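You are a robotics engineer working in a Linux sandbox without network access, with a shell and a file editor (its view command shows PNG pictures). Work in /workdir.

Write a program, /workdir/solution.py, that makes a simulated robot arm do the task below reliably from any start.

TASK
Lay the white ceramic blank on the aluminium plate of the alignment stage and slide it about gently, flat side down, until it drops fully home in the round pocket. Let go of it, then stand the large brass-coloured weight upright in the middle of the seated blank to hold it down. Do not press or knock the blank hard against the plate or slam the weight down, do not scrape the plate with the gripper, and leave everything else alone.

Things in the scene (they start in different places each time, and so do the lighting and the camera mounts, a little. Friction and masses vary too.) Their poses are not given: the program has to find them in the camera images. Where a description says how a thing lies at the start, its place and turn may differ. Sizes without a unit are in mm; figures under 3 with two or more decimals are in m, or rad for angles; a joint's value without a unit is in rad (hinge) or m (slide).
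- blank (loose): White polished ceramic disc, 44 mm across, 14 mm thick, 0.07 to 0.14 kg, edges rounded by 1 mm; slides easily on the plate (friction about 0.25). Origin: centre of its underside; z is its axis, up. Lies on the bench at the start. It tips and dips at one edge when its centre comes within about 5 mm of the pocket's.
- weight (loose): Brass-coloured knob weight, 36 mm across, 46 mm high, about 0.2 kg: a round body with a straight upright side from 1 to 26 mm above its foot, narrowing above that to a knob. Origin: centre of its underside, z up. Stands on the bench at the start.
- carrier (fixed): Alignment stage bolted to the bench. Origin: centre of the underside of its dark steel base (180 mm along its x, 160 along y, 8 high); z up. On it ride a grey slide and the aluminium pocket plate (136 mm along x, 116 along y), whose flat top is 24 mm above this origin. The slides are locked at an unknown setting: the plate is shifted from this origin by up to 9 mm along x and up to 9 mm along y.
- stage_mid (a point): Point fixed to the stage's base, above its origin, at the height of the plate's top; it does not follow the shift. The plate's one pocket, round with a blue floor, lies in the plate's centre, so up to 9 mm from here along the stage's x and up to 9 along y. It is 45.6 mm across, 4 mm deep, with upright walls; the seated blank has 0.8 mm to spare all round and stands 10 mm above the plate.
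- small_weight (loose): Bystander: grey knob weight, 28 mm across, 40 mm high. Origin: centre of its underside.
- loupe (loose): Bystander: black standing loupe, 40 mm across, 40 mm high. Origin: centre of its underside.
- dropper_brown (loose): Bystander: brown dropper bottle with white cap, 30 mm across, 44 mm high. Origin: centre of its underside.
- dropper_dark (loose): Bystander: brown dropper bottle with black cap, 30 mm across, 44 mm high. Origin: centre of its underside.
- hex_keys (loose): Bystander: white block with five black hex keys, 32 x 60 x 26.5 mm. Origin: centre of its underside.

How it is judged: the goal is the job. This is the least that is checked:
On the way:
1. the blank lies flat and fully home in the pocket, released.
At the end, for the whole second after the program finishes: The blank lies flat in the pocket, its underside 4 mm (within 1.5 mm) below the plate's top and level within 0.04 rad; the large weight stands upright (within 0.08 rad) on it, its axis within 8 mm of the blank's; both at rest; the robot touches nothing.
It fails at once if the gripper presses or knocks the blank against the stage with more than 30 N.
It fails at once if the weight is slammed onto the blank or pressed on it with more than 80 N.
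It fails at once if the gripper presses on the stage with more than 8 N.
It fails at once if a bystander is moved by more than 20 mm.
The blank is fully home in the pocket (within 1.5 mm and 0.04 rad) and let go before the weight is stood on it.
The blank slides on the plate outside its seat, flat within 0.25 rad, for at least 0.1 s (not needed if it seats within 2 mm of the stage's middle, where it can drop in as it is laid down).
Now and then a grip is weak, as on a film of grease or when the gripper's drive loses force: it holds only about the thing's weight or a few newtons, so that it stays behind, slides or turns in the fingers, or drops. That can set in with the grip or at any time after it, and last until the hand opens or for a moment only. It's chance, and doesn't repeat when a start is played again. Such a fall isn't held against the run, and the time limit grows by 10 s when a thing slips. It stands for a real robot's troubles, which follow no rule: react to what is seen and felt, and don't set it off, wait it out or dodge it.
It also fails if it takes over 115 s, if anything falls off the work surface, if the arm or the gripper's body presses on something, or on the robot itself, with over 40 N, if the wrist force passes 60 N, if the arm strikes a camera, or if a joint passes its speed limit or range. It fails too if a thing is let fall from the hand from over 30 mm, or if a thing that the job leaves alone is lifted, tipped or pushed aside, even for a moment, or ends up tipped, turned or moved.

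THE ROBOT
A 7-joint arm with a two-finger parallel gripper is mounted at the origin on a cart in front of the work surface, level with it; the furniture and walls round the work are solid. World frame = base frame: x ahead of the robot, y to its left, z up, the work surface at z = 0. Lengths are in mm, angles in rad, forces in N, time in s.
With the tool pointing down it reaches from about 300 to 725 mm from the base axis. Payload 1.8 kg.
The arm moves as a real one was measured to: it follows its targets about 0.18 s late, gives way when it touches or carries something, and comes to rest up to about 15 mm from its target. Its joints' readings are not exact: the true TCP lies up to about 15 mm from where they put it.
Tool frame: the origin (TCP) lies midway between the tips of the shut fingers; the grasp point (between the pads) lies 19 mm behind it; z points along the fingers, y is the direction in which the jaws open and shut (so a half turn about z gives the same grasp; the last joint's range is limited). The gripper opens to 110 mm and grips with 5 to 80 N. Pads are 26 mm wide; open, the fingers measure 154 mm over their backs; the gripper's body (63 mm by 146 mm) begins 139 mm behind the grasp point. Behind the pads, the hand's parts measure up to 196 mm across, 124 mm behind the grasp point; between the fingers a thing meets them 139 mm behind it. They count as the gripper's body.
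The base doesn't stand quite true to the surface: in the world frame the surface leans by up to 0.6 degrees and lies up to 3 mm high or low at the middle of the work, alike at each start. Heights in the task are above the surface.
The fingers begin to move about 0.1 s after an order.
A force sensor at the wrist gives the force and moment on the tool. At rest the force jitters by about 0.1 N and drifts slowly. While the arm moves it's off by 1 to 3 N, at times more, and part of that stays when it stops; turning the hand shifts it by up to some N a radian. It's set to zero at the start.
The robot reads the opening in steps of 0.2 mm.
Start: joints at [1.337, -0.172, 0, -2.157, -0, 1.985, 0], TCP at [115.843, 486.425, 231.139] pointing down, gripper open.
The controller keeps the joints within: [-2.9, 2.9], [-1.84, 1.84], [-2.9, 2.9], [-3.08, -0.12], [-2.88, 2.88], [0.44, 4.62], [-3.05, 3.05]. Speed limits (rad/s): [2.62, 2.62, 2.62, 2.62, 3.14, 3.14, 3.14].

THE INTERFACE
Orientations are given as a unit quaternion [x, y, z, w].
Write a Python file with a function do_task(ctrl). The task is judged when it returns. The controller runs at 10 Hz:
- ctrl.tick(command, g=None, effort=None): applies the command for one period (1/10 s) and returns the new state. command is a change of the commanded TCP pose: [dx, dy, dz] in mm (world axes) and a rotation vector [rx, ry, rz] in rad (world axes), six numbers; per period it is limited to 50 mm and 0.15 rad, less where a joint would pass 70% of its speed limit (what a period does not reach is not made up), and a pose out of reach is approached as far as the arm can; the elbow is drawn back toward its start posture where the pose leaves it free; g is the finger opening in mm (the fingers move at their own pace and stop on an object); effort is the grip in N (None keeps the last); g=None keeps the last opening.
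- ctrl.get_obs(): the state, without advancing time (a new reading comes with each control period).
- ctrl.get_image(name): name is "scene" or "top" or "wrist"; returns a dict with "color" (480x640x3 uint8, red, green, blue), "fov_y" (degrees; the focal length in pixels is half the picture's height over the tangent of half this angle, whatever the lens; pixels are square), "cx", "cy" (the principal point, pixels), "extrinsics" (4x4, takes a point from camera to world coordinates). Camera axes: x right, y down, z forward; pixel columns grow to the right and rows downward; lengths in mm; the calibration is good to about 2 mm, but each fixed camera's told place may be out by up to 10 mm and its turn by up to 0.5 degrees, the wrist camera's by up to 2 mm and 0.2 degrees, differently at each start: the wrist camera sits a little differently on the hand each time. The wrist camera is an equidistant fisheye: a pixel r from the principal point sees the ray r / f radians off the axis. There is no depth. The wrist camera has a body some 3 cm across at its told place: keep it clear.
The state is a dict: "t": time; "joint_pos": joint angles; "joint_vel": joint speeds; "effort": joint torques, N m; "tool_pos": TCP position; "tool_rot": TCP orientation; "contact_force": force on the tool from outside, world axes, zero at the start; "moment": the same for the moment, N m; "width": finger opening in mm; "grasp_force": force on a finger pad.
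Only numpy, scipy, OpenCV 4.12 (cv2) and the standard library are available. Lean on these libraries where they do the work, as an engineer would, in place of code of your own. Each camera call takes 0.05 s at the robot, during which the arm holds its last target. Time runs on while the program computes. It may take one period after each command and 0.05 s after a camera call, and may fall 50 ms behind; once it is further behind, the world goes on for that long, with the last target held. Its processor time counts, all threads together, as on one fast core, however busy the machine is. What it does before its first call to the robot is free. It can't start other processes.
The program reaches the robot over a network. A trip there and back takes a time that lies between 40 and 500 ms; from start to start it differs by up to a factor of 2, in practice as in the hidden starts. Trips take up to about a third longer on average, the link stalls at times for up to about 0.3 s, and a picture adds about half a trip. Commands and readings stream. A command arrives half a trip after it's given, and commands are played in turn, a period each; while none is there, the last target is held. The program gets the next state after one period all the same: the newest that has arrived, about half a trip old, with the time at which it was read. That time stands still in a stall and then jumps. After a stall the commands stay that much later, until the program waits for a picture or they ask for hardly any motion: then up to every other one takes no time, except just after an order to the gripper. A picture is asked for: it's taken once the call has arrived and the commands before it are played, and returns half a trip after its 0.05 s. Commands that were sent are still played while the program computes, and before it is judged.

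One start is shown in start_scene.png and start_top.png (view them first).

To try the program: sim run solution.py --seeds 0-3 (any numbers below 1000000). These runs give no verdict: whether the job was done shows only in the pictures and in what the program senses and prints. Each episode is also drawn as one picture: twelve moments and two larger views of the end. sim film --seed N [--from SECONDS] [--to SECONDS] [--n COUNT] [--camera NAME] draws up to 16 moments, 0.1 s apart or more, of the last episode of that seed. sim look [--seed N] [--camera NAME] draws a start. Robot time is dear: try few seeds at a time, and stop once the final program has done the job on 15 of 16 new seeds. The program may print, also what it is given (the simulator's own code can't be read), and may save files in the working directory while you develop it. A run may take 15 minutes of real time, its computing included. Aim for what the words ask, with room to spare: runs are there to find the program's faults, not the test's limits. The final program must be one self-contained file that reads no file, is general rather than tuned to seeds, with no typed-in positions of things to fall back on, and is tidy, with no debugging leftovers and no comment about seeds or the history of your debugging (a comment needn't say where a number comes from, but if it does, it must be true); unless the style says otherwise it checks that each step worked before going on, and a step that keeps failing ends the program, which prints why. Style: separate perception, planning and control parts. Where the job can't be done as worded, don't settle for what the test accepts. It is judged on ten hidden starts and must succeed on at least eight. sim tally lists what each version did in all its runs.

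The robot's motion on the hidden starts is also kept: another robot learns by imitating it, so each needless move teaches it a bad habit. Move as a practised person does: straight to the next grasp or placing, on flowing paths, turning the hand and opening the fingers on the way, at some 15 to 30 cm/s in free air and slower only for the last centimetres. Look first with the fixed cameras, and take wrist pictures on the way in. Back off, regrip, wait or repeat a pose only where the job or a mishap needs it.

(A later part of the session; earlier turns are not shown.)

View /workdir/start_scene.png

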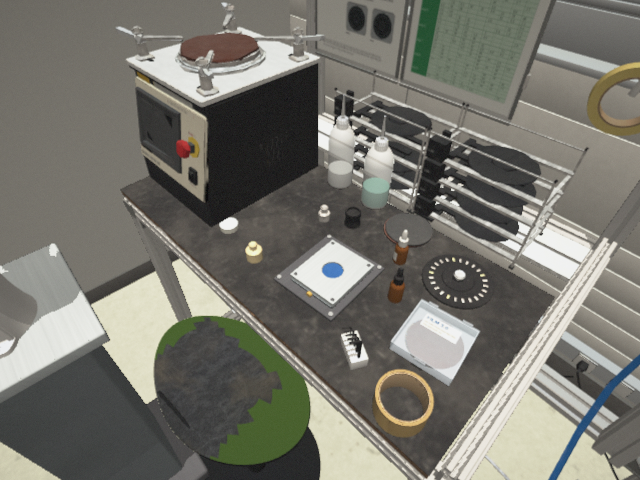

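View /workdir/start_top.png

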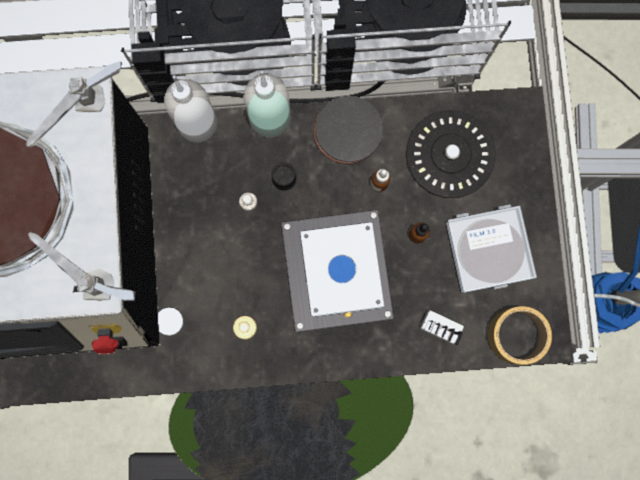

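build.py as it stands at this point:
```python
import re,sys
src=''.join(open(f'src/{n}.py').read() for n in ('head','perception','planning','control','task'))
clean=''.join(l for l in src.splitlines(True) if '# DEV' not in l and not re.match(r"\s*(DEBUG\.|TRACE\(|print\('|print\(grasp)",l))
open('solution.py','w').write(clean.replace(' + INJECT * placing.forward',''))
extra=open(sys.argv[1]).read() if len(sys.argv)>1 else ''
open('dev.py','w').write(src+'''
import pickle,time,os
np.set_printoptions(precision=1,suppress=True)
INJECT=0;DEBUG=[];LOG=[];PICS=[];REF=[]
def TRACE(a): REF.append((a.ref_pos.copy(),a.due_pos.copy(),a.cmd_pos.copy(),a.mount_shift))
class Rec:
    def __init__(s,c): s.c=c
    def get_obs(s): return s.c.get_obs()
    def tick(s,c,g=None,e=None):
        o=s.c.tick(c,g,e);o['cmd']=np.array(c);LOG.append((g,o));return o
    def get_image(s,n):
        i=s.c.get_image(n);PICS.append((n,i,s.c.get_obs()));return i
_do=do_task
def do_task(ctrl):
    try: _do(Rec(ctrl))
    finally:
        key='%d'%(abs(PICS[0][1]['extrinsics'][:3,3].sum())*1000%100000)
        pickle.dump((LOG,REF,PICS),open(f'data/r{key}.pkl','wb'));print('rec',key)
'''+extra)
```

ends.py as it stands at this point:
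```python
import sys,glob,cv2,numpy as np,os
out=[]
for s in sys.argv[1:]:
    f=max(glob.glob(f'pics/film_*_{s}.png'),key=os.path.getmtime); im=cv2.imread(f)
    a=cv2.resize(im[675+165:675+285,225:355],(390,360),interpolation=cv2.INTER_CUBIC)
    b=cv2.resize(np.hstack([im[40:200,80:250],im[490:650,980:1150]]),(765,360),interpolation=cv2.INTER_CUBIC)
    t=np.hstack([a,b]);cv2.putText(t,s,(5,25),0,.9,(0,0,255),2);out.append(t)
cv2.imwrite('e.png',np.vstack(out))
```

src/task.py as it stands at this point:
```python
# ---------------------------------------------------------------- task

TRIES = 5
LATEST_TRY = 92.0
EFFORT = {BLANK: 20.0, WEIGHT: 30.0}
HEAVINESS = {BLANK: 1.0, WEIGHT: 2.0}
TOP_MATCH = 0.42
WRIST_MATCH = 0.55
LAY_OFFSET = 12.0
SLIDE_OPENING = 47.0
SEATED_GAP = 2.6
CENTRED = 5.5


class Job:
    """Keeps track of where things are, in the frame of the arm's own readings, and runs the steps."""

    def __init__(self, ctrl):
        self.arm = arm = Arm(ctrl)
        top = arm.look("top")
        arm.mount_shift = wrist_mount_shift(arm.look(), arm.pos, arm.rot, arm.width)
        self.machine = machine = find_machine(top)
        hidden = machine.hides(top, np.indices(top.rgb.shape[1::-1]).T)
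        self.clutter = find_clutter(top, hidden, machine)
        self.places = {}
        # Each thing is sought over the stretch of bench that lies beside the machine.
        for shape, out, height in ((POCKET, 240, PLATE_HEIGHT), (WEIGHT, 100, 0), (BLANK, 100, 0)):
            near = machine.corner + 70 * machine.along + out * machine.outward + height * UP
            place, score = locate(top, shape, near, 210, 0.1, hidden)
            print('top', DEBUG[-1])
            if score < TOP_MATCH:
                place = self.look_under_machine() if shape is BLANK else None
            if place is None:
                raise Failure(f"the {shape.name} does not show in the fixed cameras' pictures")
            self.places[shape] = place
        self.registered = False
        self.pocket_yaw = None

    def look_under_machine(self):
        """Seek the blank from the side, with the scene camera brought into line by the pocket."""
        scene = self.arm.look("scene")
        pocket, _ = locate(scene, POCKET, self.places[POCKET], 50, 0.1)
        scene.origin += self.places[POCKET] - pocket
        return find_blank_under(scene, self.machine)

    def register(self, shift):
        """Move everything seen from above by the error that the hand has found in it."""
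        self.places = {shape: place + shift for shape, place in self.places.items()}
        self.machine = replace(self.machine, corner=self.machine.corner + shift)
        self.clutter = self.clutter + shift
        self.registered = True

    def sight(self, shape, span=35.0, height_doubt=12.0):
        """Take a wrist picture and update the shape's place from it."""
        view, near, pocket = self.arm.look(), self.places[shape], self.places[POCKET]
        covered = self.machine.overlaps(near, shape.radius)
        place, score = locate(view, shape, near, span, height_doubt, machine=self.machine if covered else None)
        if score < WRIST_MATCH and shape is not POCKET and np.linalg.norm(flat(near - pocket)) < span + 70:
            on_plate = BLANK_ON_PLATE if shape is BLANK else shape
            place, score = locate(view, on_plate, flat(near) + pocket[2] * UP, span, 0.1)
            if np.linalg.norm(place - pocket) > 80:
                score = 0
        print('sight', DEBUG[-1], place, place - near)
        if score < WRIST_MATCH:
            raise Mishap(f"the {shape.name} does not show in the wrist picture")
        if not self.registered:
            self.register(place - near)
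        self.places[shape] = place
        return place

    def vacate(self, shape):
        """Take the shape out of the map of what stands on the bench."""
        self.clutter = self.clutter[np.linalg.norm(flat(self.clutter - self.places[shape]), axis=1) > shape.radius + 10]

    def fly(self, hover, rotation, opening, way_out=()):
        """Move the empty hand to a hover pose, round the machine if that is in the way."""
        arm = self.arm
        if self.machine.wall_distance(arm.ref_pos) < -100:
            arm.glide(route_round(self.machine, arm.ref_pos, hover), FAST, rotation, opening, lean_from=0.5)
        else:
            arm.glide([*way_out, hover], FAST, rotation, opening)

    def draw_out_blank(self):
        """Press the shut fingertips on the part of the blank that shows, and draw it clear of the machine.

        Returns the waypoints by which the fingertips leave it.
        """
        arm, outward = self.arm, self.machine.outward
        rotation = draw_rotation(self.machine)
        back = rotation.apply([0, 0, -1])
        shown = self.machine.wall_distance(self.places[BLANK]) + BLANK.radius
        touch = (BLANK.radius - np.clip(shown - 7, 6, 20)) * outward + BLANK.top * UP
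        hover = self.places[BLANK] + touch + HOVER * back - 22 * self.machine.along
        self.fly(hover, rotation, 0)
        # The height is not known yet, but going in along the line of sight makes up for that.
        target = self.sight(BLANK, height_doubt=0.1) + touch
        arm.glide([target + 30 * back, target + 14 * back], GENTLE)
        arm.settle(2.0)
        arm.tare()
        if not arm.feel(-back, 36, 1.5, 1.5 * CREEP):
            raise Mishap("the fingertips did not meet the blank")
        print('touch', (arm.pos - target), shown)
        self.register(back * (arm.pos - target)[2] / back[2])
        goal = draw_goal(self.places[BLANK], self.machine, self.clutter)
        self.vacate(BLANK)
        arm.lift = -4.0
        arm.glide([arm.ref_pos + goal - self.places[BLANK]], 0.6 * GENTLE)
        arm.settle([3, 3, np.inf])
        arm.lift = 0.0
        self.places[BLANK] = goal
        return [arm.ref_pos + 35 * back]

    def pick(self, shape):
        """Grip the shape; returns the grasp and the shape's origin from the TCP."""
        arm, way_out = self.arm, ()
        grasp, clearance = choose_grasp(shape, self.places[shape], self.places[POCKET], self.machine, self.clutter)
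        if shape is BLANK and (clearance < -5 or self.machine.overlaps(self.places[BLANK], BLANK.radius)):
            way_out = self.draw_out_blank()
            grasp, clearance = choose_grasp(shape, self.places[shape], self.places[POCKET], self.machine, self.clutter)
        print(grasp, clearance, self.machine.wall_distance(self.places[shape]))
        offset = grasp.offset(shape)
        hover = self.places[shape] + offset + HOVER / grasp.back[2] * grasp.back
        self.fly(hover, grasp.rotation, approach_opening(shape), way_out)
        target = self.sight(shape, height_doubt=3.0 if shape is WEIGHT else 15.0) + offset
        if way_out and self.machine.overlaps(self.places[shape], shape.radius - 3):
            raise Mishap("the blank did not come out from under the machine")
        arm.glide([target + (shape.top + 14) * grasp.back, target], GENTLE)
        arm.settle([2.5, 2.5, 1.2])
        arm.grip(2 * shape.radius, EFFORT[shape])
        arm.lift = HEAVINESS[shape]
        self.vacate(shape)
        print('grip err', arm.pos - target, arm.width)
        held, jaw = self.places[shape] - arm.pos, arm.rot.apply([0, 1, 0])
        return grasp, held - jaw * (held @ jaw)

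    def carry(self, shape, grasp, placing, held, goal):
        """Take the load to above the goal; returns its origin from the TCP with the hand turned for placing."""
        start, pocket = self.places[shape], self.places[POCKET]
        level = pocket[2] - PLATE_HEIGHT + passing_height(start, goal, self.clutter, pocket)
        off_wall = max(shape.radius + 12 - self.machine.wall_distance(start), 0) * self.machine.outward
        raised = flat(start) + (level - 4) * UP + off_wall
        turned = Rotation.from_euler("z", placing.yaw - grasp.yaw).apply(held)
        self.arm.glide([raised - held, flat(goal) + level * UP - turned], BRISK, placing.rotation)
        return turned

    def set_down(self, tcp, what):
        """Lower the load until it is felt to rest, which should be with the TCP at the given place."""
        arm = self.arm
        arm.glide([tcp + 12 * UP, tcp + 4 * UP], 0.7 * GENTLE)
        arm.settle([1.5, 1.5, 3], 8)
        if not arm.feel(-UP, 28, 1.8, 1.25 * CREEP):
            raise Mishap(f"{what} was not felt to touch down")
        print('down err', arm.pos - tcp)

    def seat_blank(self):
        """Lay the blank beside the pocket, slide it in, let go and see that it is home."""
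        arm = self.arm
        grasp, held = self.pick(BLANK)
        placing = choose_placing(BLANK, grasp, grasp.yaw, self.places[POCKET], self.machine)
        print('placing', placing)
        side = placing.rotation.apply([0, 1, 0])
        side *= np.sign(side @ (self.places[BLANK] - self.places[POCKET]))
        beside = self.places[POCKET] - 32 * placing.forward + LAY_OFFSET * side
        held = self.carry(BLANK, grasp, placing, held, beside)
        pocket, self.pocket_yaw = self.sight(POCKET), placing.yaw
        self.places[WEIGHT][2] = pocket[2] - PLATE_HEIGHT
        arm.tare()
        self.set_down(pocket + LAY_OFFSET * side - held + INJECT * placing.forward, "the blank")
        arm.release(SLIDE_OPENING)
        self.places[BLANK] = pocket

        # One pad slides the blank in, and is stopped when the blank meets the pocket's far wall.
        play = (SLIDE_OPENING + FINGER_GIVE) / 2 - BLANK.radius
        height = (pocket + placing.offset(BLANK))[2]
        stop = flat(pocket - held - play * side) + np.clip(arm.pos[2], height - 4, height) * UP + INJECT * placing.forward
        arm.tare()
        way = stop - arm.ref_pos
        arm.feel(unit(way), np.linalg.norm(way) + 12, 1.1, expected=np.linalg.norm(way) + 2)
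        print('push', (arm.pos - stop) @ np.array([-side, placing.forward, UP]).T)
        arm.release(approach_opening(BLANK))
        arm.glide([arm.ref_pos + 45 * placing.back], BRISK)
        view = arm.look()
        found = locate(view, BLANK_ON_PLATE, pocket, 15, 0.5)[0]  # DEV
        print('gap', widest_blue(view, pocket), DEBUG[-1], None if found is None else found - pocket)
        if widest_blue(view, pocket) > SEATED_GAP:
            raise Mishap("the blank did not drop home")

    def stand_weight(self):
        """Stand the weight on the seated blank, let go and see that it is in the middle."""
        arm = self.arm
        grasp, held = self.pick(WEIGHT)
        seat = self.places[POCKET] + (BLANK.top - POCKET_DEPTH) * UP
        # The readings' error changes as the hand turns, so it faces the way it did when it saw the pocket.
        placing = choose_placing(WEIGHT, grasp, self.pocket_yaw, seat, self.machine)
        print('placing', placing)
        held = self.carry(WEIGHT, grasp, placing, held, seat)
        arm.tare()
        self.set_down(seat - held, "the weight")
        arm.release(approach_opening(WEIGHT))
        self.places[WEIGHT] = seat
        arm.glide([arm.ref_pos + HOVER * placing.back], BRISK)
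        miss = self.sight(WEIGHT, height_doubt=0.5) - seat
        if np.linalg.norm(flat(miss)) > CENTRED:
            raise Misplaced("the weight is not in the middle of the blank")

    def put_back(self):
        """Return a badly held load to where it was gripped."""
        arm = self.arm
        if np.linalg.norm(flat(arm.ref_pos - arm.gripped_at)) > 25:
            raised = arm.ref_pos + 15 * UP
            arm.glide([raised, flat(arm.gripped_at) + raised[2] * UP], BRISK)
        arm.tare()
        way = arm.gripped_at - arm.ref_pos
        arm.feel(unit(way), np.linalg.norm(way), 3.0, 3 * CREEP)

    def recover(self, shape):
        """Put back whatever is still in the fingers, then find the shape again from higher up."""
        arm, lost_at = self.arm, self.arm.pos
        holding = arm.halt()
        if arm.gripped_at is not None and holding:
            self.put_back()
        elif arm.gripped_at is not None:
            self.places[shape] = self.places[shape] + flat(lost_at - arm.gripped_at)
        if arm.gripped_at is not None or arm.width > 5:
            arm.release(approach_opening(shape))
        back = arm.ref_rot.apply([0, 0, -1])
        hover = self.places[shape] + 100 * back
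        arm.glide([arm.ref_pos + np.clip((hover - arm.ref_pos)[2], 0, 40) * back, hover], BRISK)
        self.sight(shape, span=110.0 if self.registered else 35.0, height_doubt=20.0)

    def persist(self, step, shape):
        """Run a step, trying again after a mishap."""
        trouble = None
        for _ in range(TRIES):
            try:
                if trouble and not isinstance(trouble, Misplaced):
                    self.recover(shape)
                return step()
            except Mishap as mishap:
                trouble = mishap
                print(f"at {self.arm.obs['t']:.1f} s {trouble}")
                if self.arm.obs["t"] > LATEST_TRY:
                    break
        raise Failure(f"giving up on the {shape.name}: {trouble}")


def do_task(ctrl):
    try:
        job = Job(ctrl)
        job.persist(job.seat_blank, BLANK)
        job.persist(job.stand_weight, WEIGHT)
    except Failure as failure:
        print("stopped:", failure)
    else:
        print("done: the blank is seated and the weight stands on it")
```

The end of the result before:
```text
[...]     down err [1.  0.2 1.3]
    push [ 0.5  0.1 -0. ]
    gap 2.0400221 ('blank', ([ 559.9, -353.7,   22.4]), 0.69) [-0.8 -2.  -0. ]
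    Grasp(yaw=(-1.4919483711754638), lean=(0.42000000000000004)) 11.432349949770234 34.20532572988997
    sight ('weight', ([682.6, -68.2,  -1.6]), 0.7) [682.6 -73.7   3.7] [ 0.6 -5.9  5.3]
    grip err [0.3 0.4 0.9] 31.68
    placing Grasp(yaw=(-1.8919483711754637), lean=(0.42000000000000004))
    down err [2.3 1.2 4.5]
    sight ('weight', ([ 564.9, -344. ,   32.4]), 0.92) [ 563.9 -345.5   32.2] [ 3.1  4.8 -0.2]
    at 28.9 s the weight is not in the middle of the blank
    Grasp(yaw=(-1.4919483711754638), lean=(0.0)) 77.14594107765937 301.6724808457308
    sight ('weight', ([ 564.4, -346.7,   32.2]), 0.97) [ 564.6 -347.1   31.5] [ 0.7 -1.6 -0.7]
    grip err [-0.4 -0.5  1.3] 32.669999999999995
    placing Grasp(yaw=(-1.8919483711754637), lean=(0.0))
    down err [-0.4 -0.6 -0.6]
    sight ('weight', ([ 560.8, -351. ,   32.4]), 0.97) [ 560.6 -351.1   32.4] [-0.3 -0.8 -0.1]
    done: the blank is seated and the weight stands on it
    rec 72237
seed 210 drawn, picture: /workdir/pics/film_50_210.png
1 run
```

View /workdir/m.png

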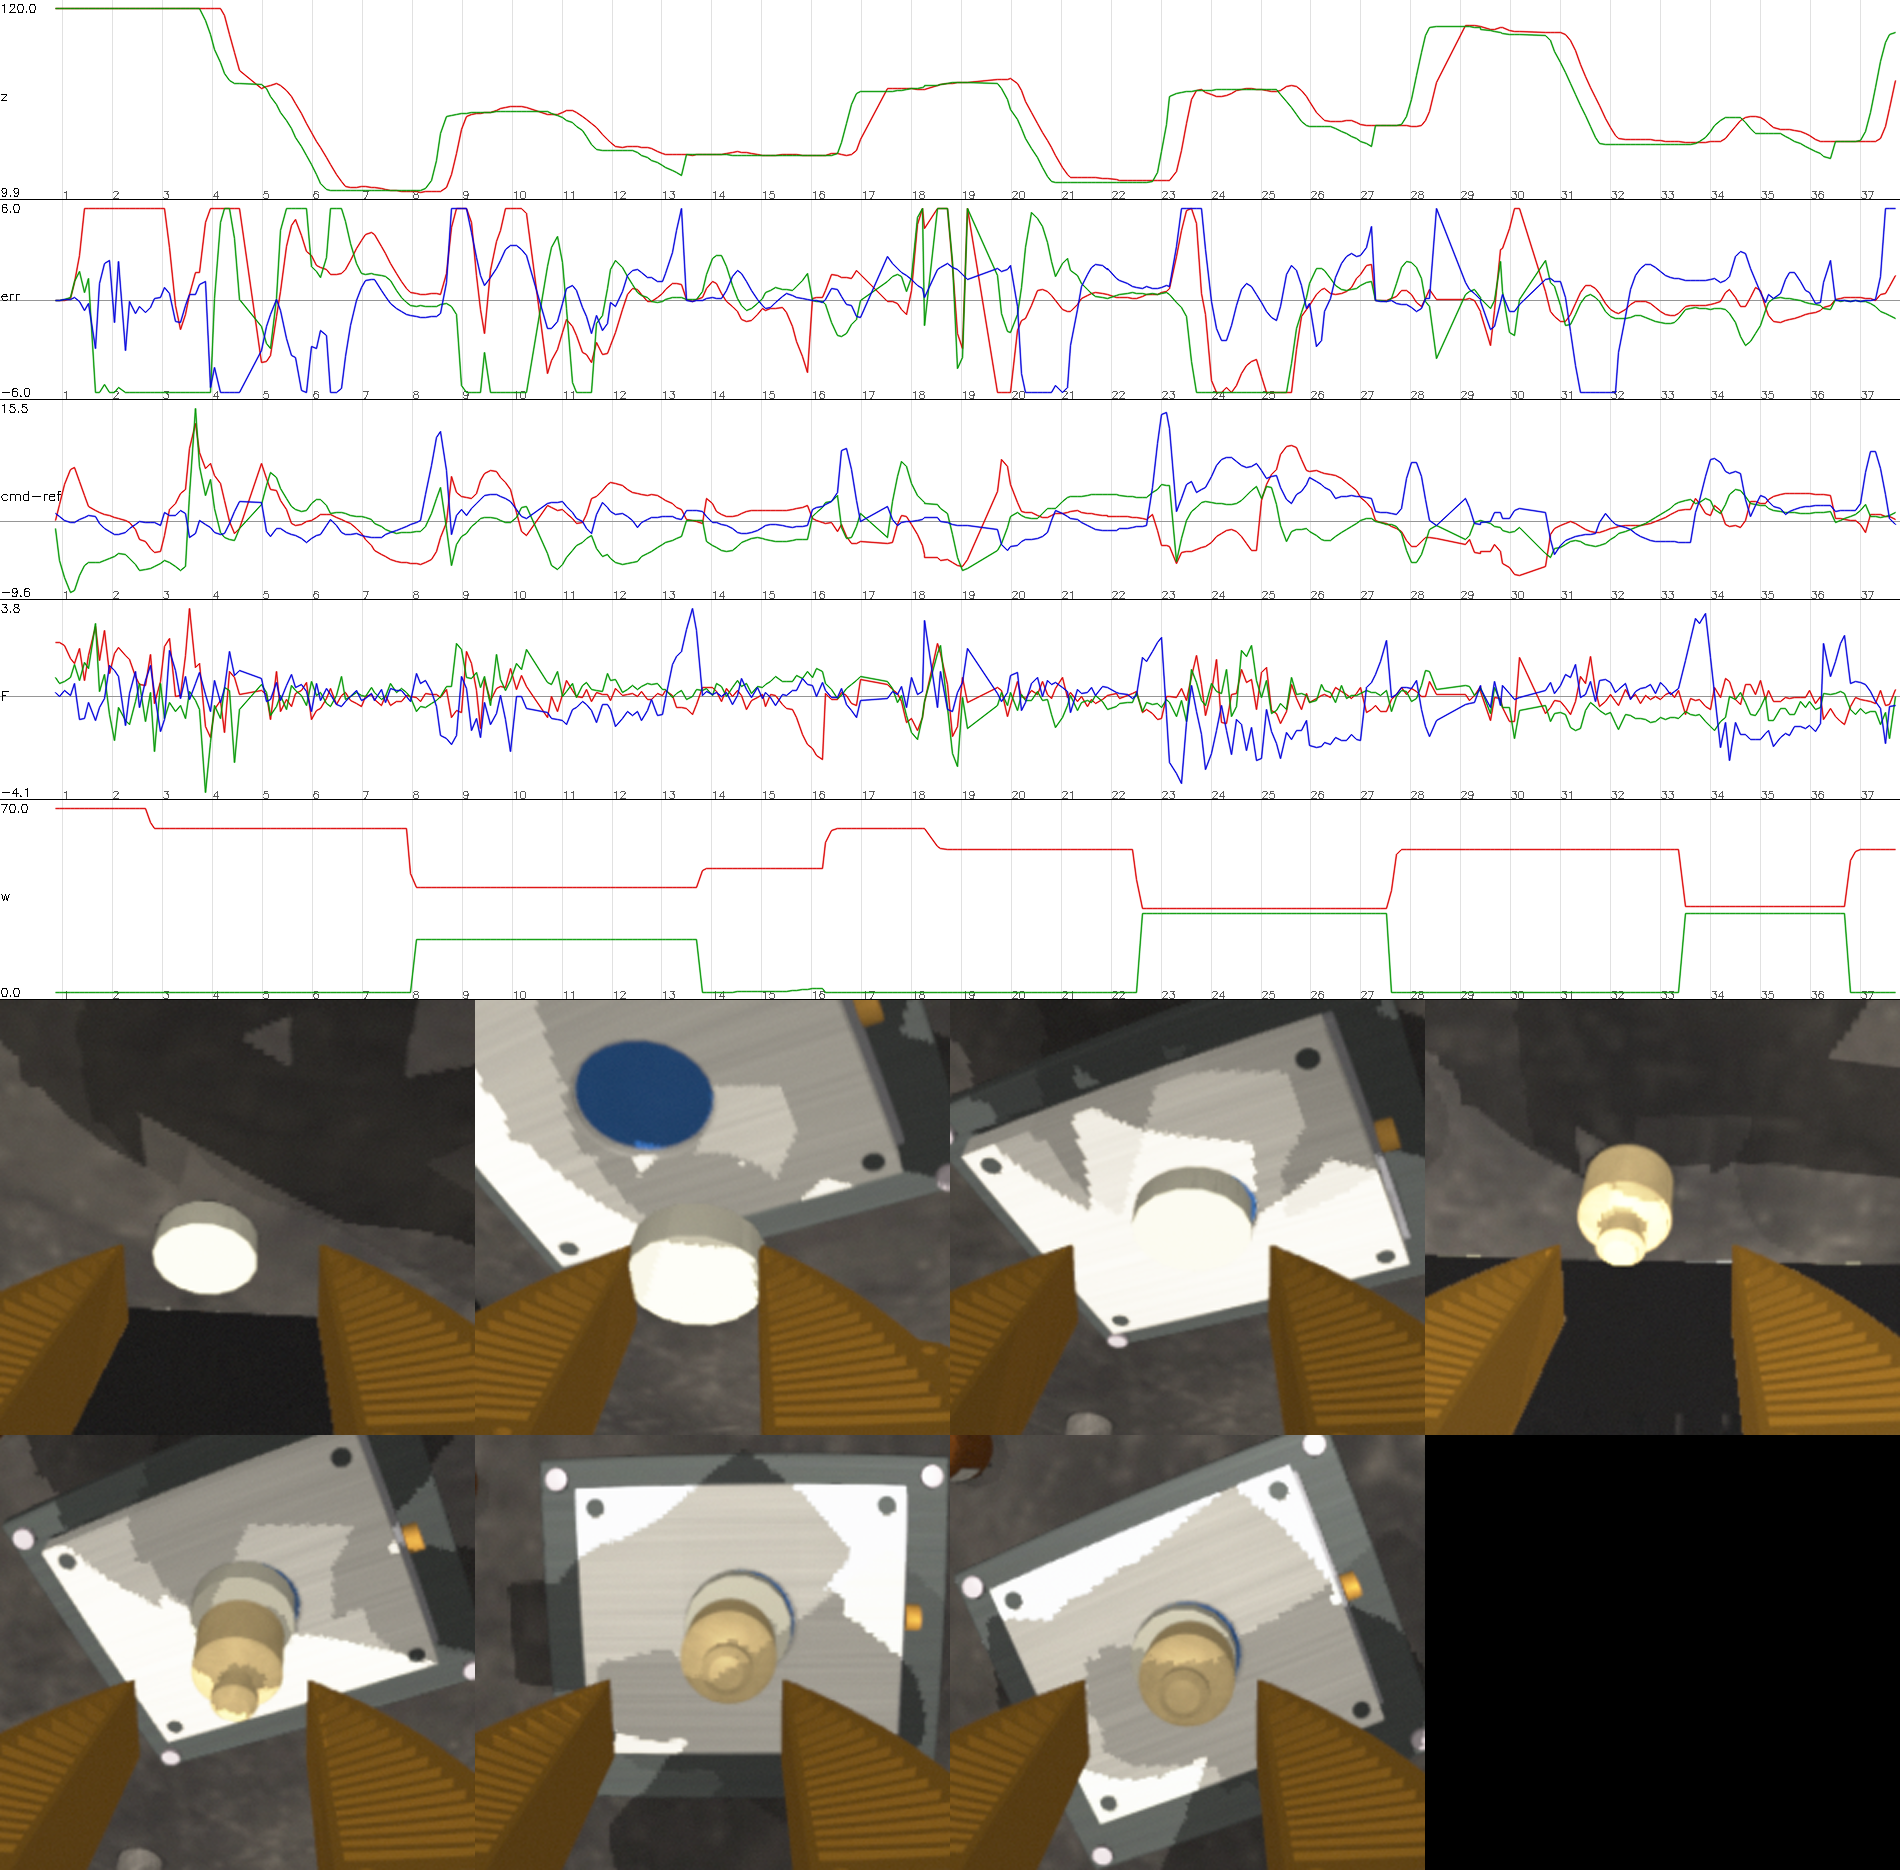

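```bash
cd /workdir && sed -i 's/height_doubt=3.0 if shape is WEIGHT else 15.0/height_doubt=0.8 if shape is WEIGHT else 15.0/' src/task.py && python3 build.py && sim run dev.py --seeds 210,201 | sed 's/np.float64//g;s/array//g' | grep -v "top (\|drawn"
```

```text
seed 210: ran (30.57 s, 0.32 s of it while the program computed)
  peaks (forces smoothed over 0.04 s; joint_speed as a share of its limit): {'wrist_N': 3.33, 'joint_speed': 0.42}
  printed:
    Grasp(yaw=(-1.4919483711754638), lean=(0.56)) 13.128935645364706 36.314007198802955
    sight ('blank', ([512.3, -80.3,  -0. ]), 0.93) [511.7 -83.4   1.4] [-4.1 11.4  1.5]
    grip err [ 0.3 -0.4 -1.1] 39.599999999999994
    placing Grasp(yaw=(-1.8919483711754637), lean=(0.56))
    sight ('pocket', ([ 559.8, -352.4,   25.4]), 0.96) [ 560.9 -350.3   22.4] [-2.4  0.9 -3.1]
    down err [1.1 0.2 1.2]
    push [ 0.5 -0.3 -0.1]
    gap 1.8569307 ('blank', ([ 560. , -353. ,   22.4]), 0.68) [-0.9 -1.9 -0. ]
    Grasp(yaw=(-1.4919483711754638), lean=(0.42000000000000004)) 11.436865148018484 34.20532572988997
    sight ('weight', ([683.1, -68.1,  -1.6]), 0.69) [682.7 -70.7  -1.1] [ 0.7 -2.9  0.5]
    grip err [0.1 0.5 0.8] 32.34
    placing Grasp(yaw=(-1.8919483711754637), lean=(0.42000000000000004))
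    down err [ 3.   1.2 -0.3]
    sight ('weight', ([ 563.7, -347.5,   32.4]), 0.96) [ 563.6 -348.2   32.3] [ 2.8  2.1 -0.1]
    done: the blank is seated and the weight stands on it
    rec 72237
seed 201: ran (32.02 s, 0.32 s of it while the program computed)
  peaks (forces smoothed over 0.04 s; joint_speed as a share of its limit): {'wrist_N': 3.79, 'joint_speed': 0.41}
  printed:
    Grasp(yaw=(-1.494828842691019), lean=(0.21000000000000002)) 13.203439674717131 159.84420583514344
    sight ('blank', ([ 523.2, -209.1,   -0. ]), 0.96) [ 523.7 -208.3   -2.5] [ -5.4 -11.2  -2.5]
    grip err [ 1.8 -0.5 -0.7] 40.095
    placing Grasp(yaw=(-1.494828842691019), lean=(0.21000000000000002))
    sight ('pocket', ([ 526.5, -376.9,   21.5]), 0.98) [ 526.3 -377.1   22.8] [-1.6 -0.5  1.3]
    down err [ 1.3  0.6 -1.8]
    push [0.1 1.1 0.7]
    gap 1.3785777 ('blank', ([ 524.2, -380.9,   22.8]), 0.7) [-0.9 -2.5 -0. ]
    Grasp(yaw=(-2.694828842691019), lean=(0.35000000000000003)) 15.73989547153436 -1.5779323047612088
    sight ('weight', ([420.7, -49.9,  -1.2]), 0.7) [418.6 -50.6  -0.4] [6.5 4.2 0.8]
    grip err [-0.4 -0.1 -0.8] 32.505
    placing Grasp(yaw=(-1.494828842691019), lean=(0.35000000000000003))
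    down err [ 0.7 -0.1  0.3]
    sight ('weight', ([ 526.1, -375.2,   32.8]), 0.92) [ 526.3 -375.8   32.6] [-0.   1.3 -0.2]
    done: the blank is seated and the weight stands on it
    rec 1773
2 run
```

```bash
cd /workdir && md5sum solution.py; sim run solution.py --seeds 300-303 | grep -v "drawn\|printed"; sim run solution.py --seeds 304-307 | grep -v "drawn\|printed"; python3 ends.py 300 301 302 303; cp e.png e1.png; python3 ends.py 304 305 306 307; python3 -c "
import cv2,numpy as np;cv2.imwrite('e.png',np.hstack([cv2.imread('e1.png'),cv2.imread('e.png')]))"
```

View /workdir/e.png

```text
6d0c97b4777ed4aeb790be04607bdb43  solution.py
seed 300: ran (31.1 s, 0.3 s of it while the program computed)
  peaks (forces smoothed over 0.04 s; joint_speed as a share of its limit): {'wrist_N': 6.07, 'joint_speed': 0.43}
    done: the blank is seated and the weight stands on it
seed 301: ran (31.18 s, 0.29 s of it while the program computed)
  peaks (forces smoothed over 0.04 s; joint_speed as a share of its limit): {'wrist_N': 4.03, 'joint_speed': 0.4}
    done: the blank is seated and the weight stands on it
seed 302: ran (40.25 s, 0.3 s of it while the program computed)
  peaks (forces smoothed over 0.04 s; joint_speed as a share of its limit): {'wrist_N': 5.43, 'joint_speed': 0.53}
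    done: the blank is seated and the weight stands on it
seed 303: ran (37.34 s, 0.28 s of it while the program computed)
  peaks (forces smoothed over 0.04 s; joint_speed as a share of its limit): {'wrist_N': 5.24, 'joint_speed': 0.53}
    done: the blank is seated and the weight stands on it
4 run
seed 304: ran (31.02 s, 0.3 s of it while the program computed)
  peaks (forces smoothed over 0.04 s; joint_speed as a share of its limit): {'wrist_N': 3.88, 'joint_speed': 0.38}
    done: the blank is seated and the weight stands on it
seed 305: ran (32.22 s, 0.3 s of it while the program computed)
  peaks (forces smoothed over 0.04 s; joint_speed as a share of its limit): {'wrist_N': 6.8, 'joint_speed': 0.47}
    done: the blank is seated and the weight stands on it
seed 306: ran (31.02 s, 0.28 s of it while the program computed)
  peaks (forces smoothed over 0.04 s; joint_speed as a share of its limit): {'wrist_N': 4.46, 'joint_speed': 0.39}
    done: the blank is seated and the weight stands on it
seed 307: ran (30.04 s, 0.3 s of it while the program computed)
  peaks (forces smoothed over 0.04 s; joint_speed as a share of its limit): {'wrist_N': 4.71, 'joint_speed': 0.49}
    done: the blank is seated and the weight stands on it
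4 run
```

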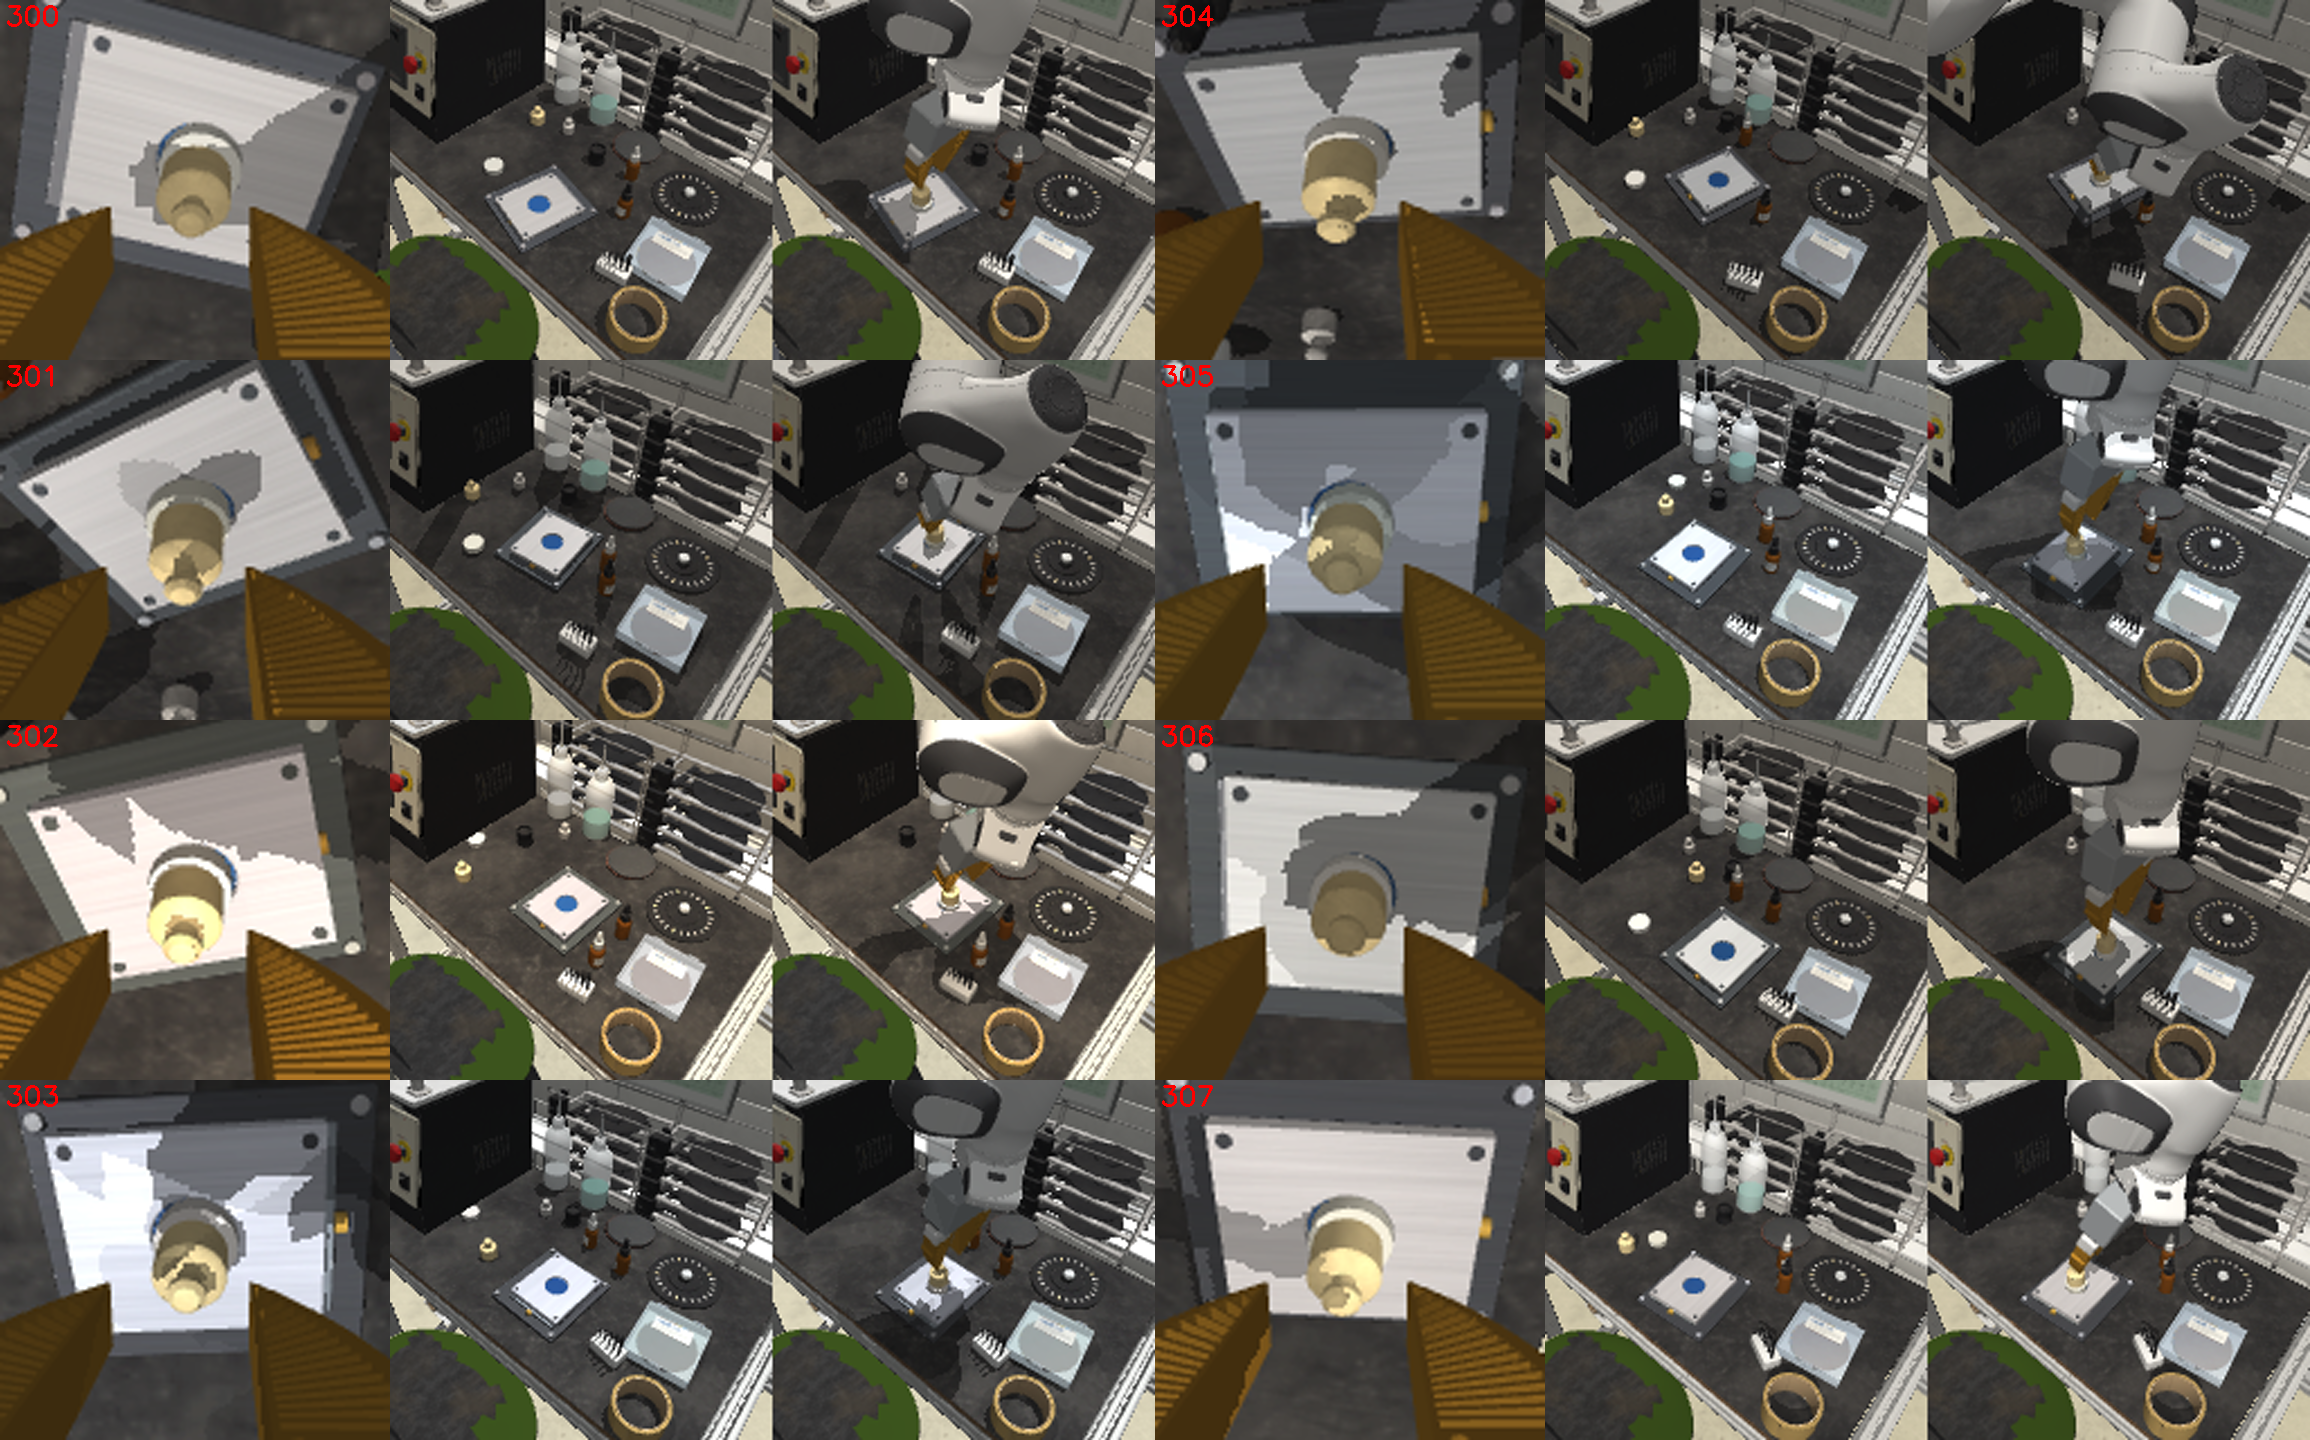

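```bash
cd /workdir && sim run solution.py --seeds 308-311 | grep -v "drawn\|printed"; sim run solution.py --seeds 312-315 | grep -v "drawn\|printed"; python3 ends.py 308 309 310 311; cp e.png e1.png; python3 ends.py 312 313 314 315; python3 -c "
import cv2,numpy as np;cv2.imwrite('e.png',np.hstack([cv2.imread('e1.png'),cv2.imread('e.png')]))"
```

View /workdir/e.png

```text
seed 308: ran (30.69 s, 0.26 s of it while the program computed)
  peaks (forces smoothed over 0.04 s; joint_speed as a share of its limit): {'wrist_N': 4.93, 'joint_speed': 0.41}
    done: the blank is seated and the weight stands on it
seed 309: ran (29.94 s, 0.28 s of it while the program computed)
  peaks (forces smoothed over 0.04 s; joint_speed as a share of its limit): {'wrist_N': 4.1, 'joint_speed': 0.44}
    done: the blank is seated and the weight stands on it
seed 310: ran (29.52 s, 0.27 s of it while the program computed)
  peaks (forces smoothed over 0.04 s; joint_speed as a share of its limit): {'wrist_N': 4.58, 'joint_speed': 0.46}
    done: the blank is seated and the weight stands on it
seed 311: ran (37.5 s, 0.38 s of it while the program computed)
  peaks (forces smoothed over 0.04 s; joint_speed as a share of its limit): {'wrist_N': 4.02, 'joint_speed': 0.35}
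    at 22.4 s the grip is too weak to lift with
    done: the blank is seated and the weight stands on it
4 run
seed 312: ran (29.2 s, 0.28 s of it while the program computed)
  peaks (forces smoothed over 0.04 s; joint_speed as a share of its limit): {'wrist_N': 4.39, 'joint_speed': 0.43}
    done: the blank is seated and the weight stands on it
seed 313: ran (29.87 s, 0.28 s of it while the program computed)
  peaks (forces smoothed over 0.04 s; joint_speed as a share of its limit): {'wrist_N': 3.27, 'joint_speed': 0.35}
    done: the blank is seated and the weight stands on it
seed 314: ran (27.99 s, 0.29 s of it while the program computed)
  peaks (forces smoothed over 0.04 s; joint_speed as a share of its limit): {'wrist_N': 3.51, 'joint_speed': 0.44}
    done: the blank is seated and the weight stands on it
seed 315: ran (27.96 s, 0.29 s of it while the program computed)
  peaks (forces smoothed over 0.04 s; joint_speed as a share of its limit): {'wrist_N': 4.38, 'joint_speed': 0.3}
    done: the blank is seated and the weight stands on it
4 run
```

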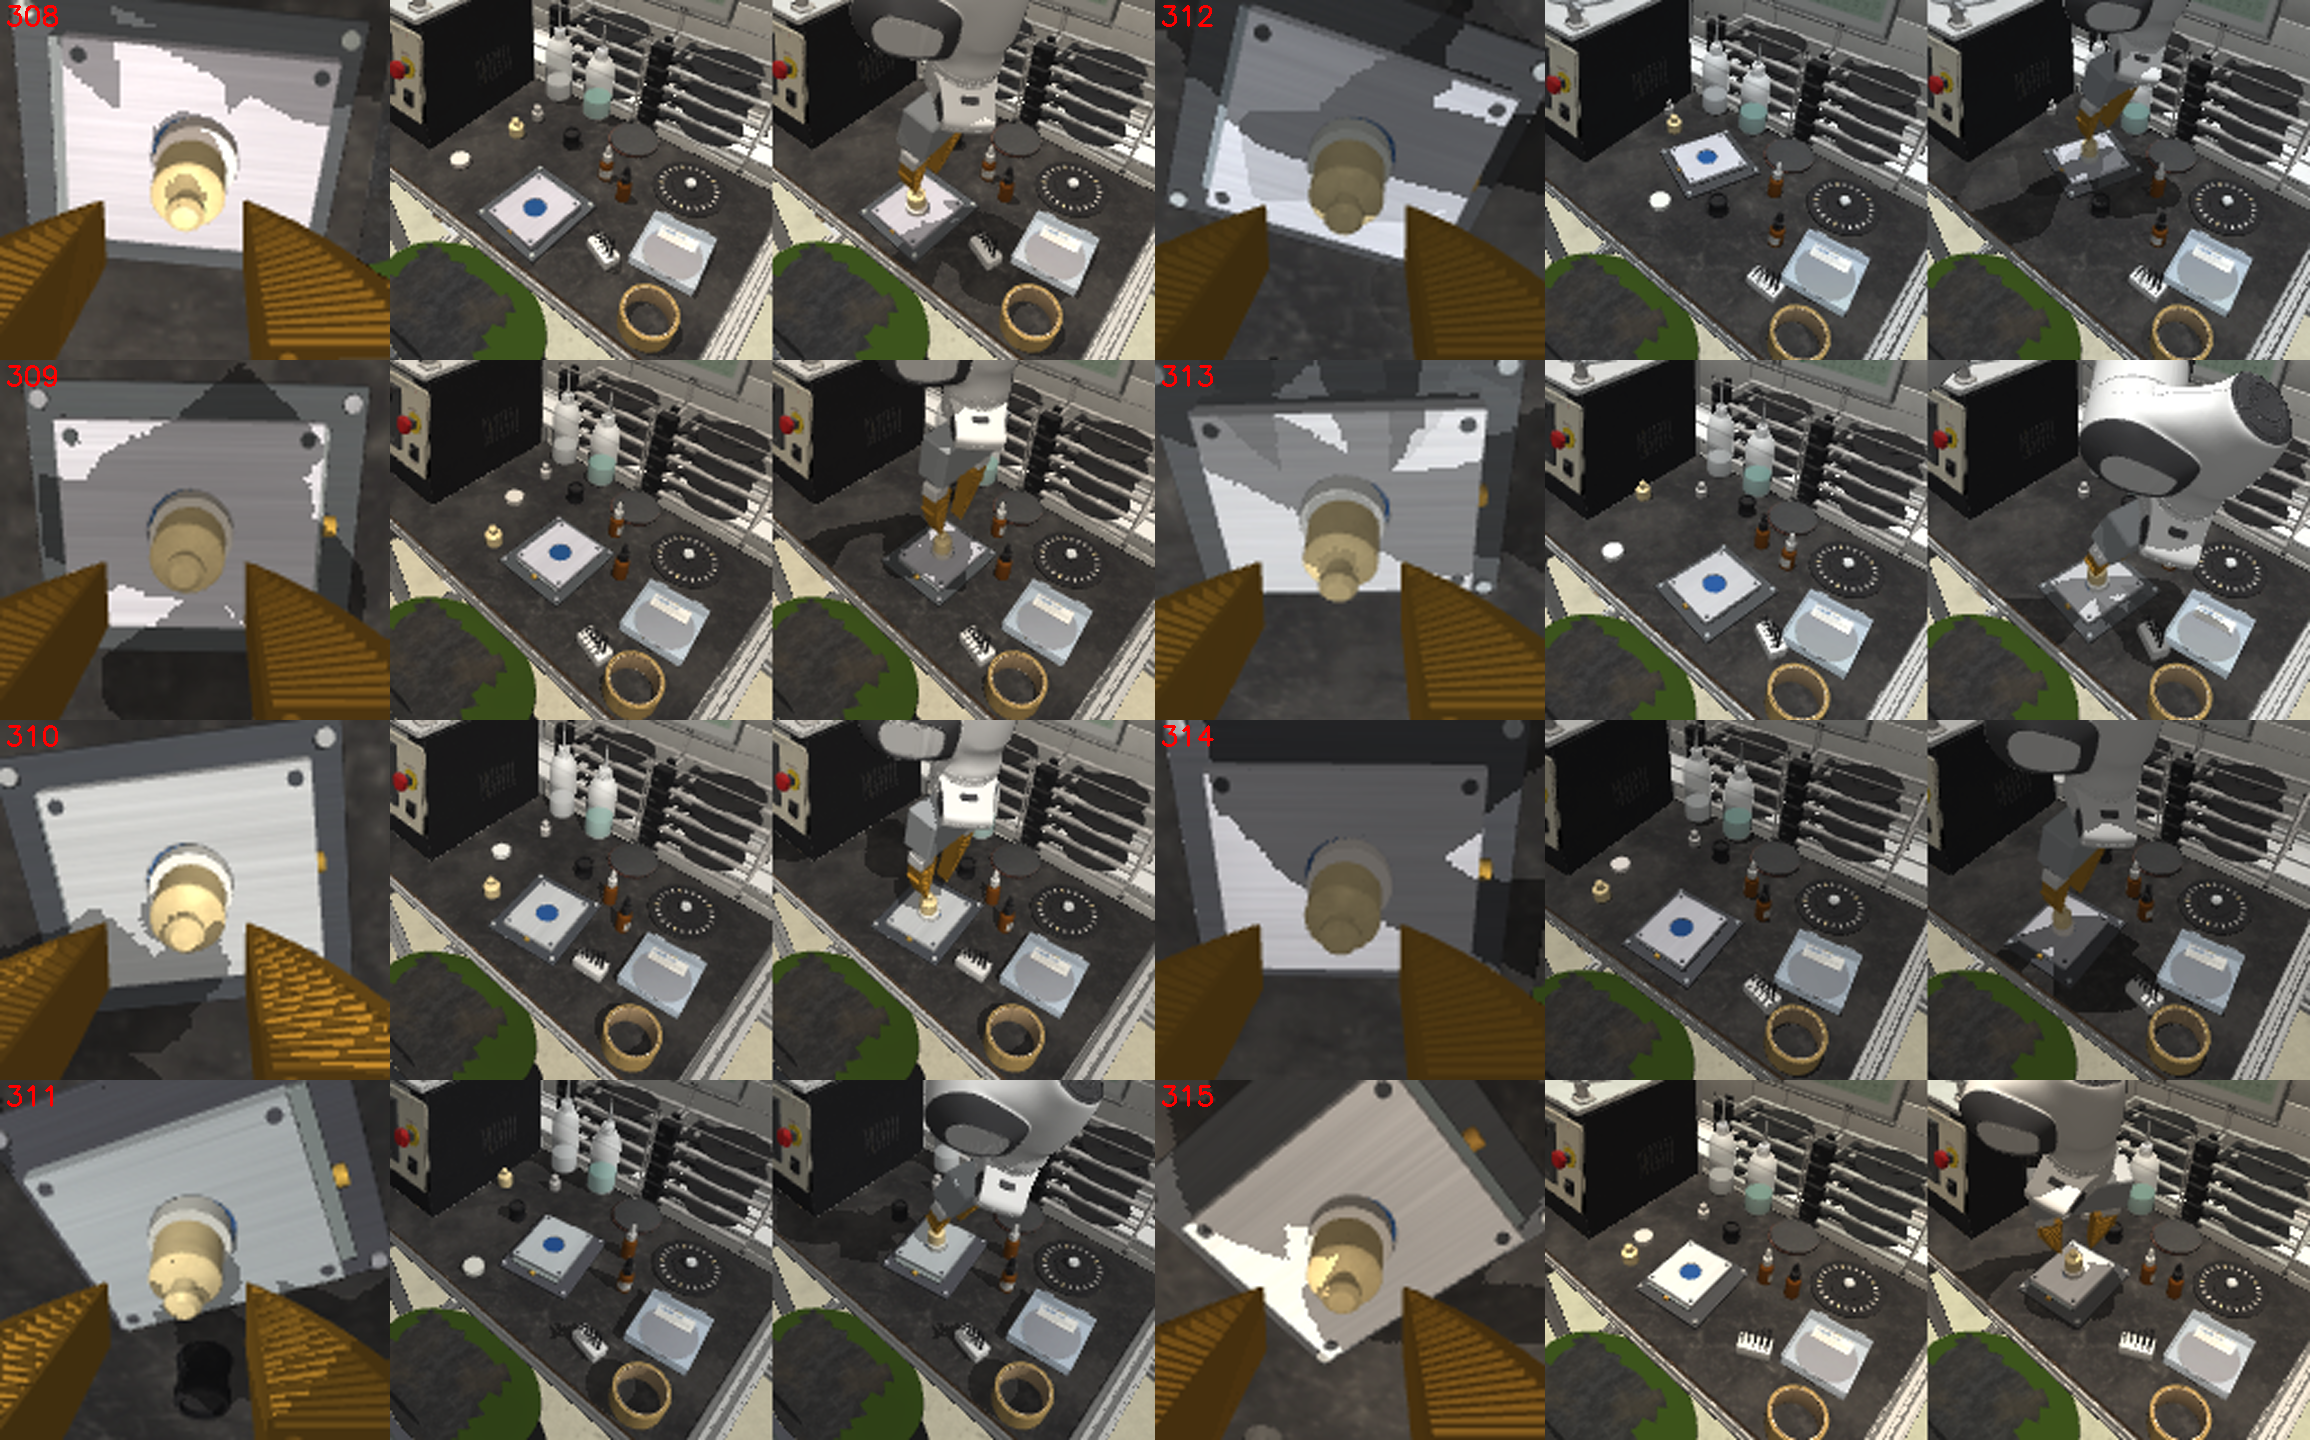

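```bash
cd /workdir && sim tally | tail -40; md5sum solution.py; grep -n "#" solution.py; grep -nE "open\(|pickle|import " solution.py
```

```text
versions 1-6: 23 runs
version 7, dev.py: 4 runs, on seeds 2-3,135,144; peak wrist force 17 N, highest fall 0 mm, largest shift of a thing to be left alone 58 mm
version 8, dev.py: 4 runs, on seeds 100,107,128,144; peak wrist force 6 N, highest fall 0 mm, largest shift of a thing to be left alone 0 mm
version 9, dev.py: 2 runs, on seeds 3,100; peak wrist force 3 N, highest fall 0 mm, largest shift of a thing to be left alone 0 mm
version 10, dev.py: 2 runs, on seeds 4-5; peak wrist force 6 N, highest fall 0 mm, largest shift of a thing to be left alone 0 mm
version 11, dev.py: 2 runs, on seeds 6-7; peak wrist force 6 N, highest fall 0 mm, largest shift of a thing to be left alone 0 mm
version 12, dev.py: 3 runs, on seeds 8-9,100; peak wrist force 8 N, highest fall 8 mm, largest shift of a thing to be left alone 0 mm
version 13, solution.py: 4 runs, on seeds 200-203; peak wrist force 8 N, highest fall 0 mm, largest shift of a thing to be left alone 0 mm
version 14, dev.py: 1 runs, on seeds 201; peak wrist force 7 N, highest fall 0 mm, largest shift of a thing to be left alone 0 mm
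version 15, solution.py: 4 runs, on seeds 210-213; peak wrist force 5 N, highest fall 0 mm, largest shift of a thing to be left alone 0 mm
version 16, dev.py: 1 runs, on seeds 210; peak wrist force 4 N, highest fall 0 mm, largest shift of a thing to be left alone 0 mm
version 17, dev.py: 2 runs, on seeds 201,210; peak wrist force 4 N, highest fall 0 mm, largest shift of a thing to be left alone 0 mm
version 18, solution.py as it stands: 16 runs, on seeds 300-315; peak wrist force 7 N, highest fall 0 mm, largest shift of a thing to be left alone 0 mm
6d0c97b4777ed4aeb790be04607bdb43  solution.py
53:# ---------------------------------------------------------------- perception
160:        # The near edge of the top face is often the clearest of all.
208:            # Where only a sliver of the side wall shows, its two edges blur into one.
346:# ---------------------------------------------------------------- planning
355:# The arm: its links (reach, rise, sense of the quarter twist) and spheres (x, y, z, radius) that cover it.
530:# ---------------------------------------------------------------- control
536:FINGER_GIVE = 4.0  # how much less than a gripped thing's width the fingers read
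555:        self.lift = 0.0  # upward force that the arm is asked to add
556:        self.delay = 3.0  # periods between a command and its reading
608:        # Each joint's spring is wound up by its friction, the way that the joint has to go.
724:# ---------------------------------------------------------------- task
749:        # Each thing is sought over the stretch of bench that lies beside the machine.
816:        # The height is not known yet, but going in along the line of sight makes up for that.
888:        # One pad slides the blank in, and is stopped when the blank meets the pocket's far wall.
906:        # The readings' error changes as the hand turns, so it faces the way it did when it saw the pocket.
10:from collections import deque
11:from dataclasses import dataclass, replace
13:import cv2
14:import numpy as np
15:from scipy.interpolate import PchipInterpolator
16:from scipy.ndimage import map_coordinates, uniform_filter1d
17:from scipy.optimize import least_squares
18:from scipy.spatial import cKDTree
19:from scipy.spatial.transform import Rotation
```

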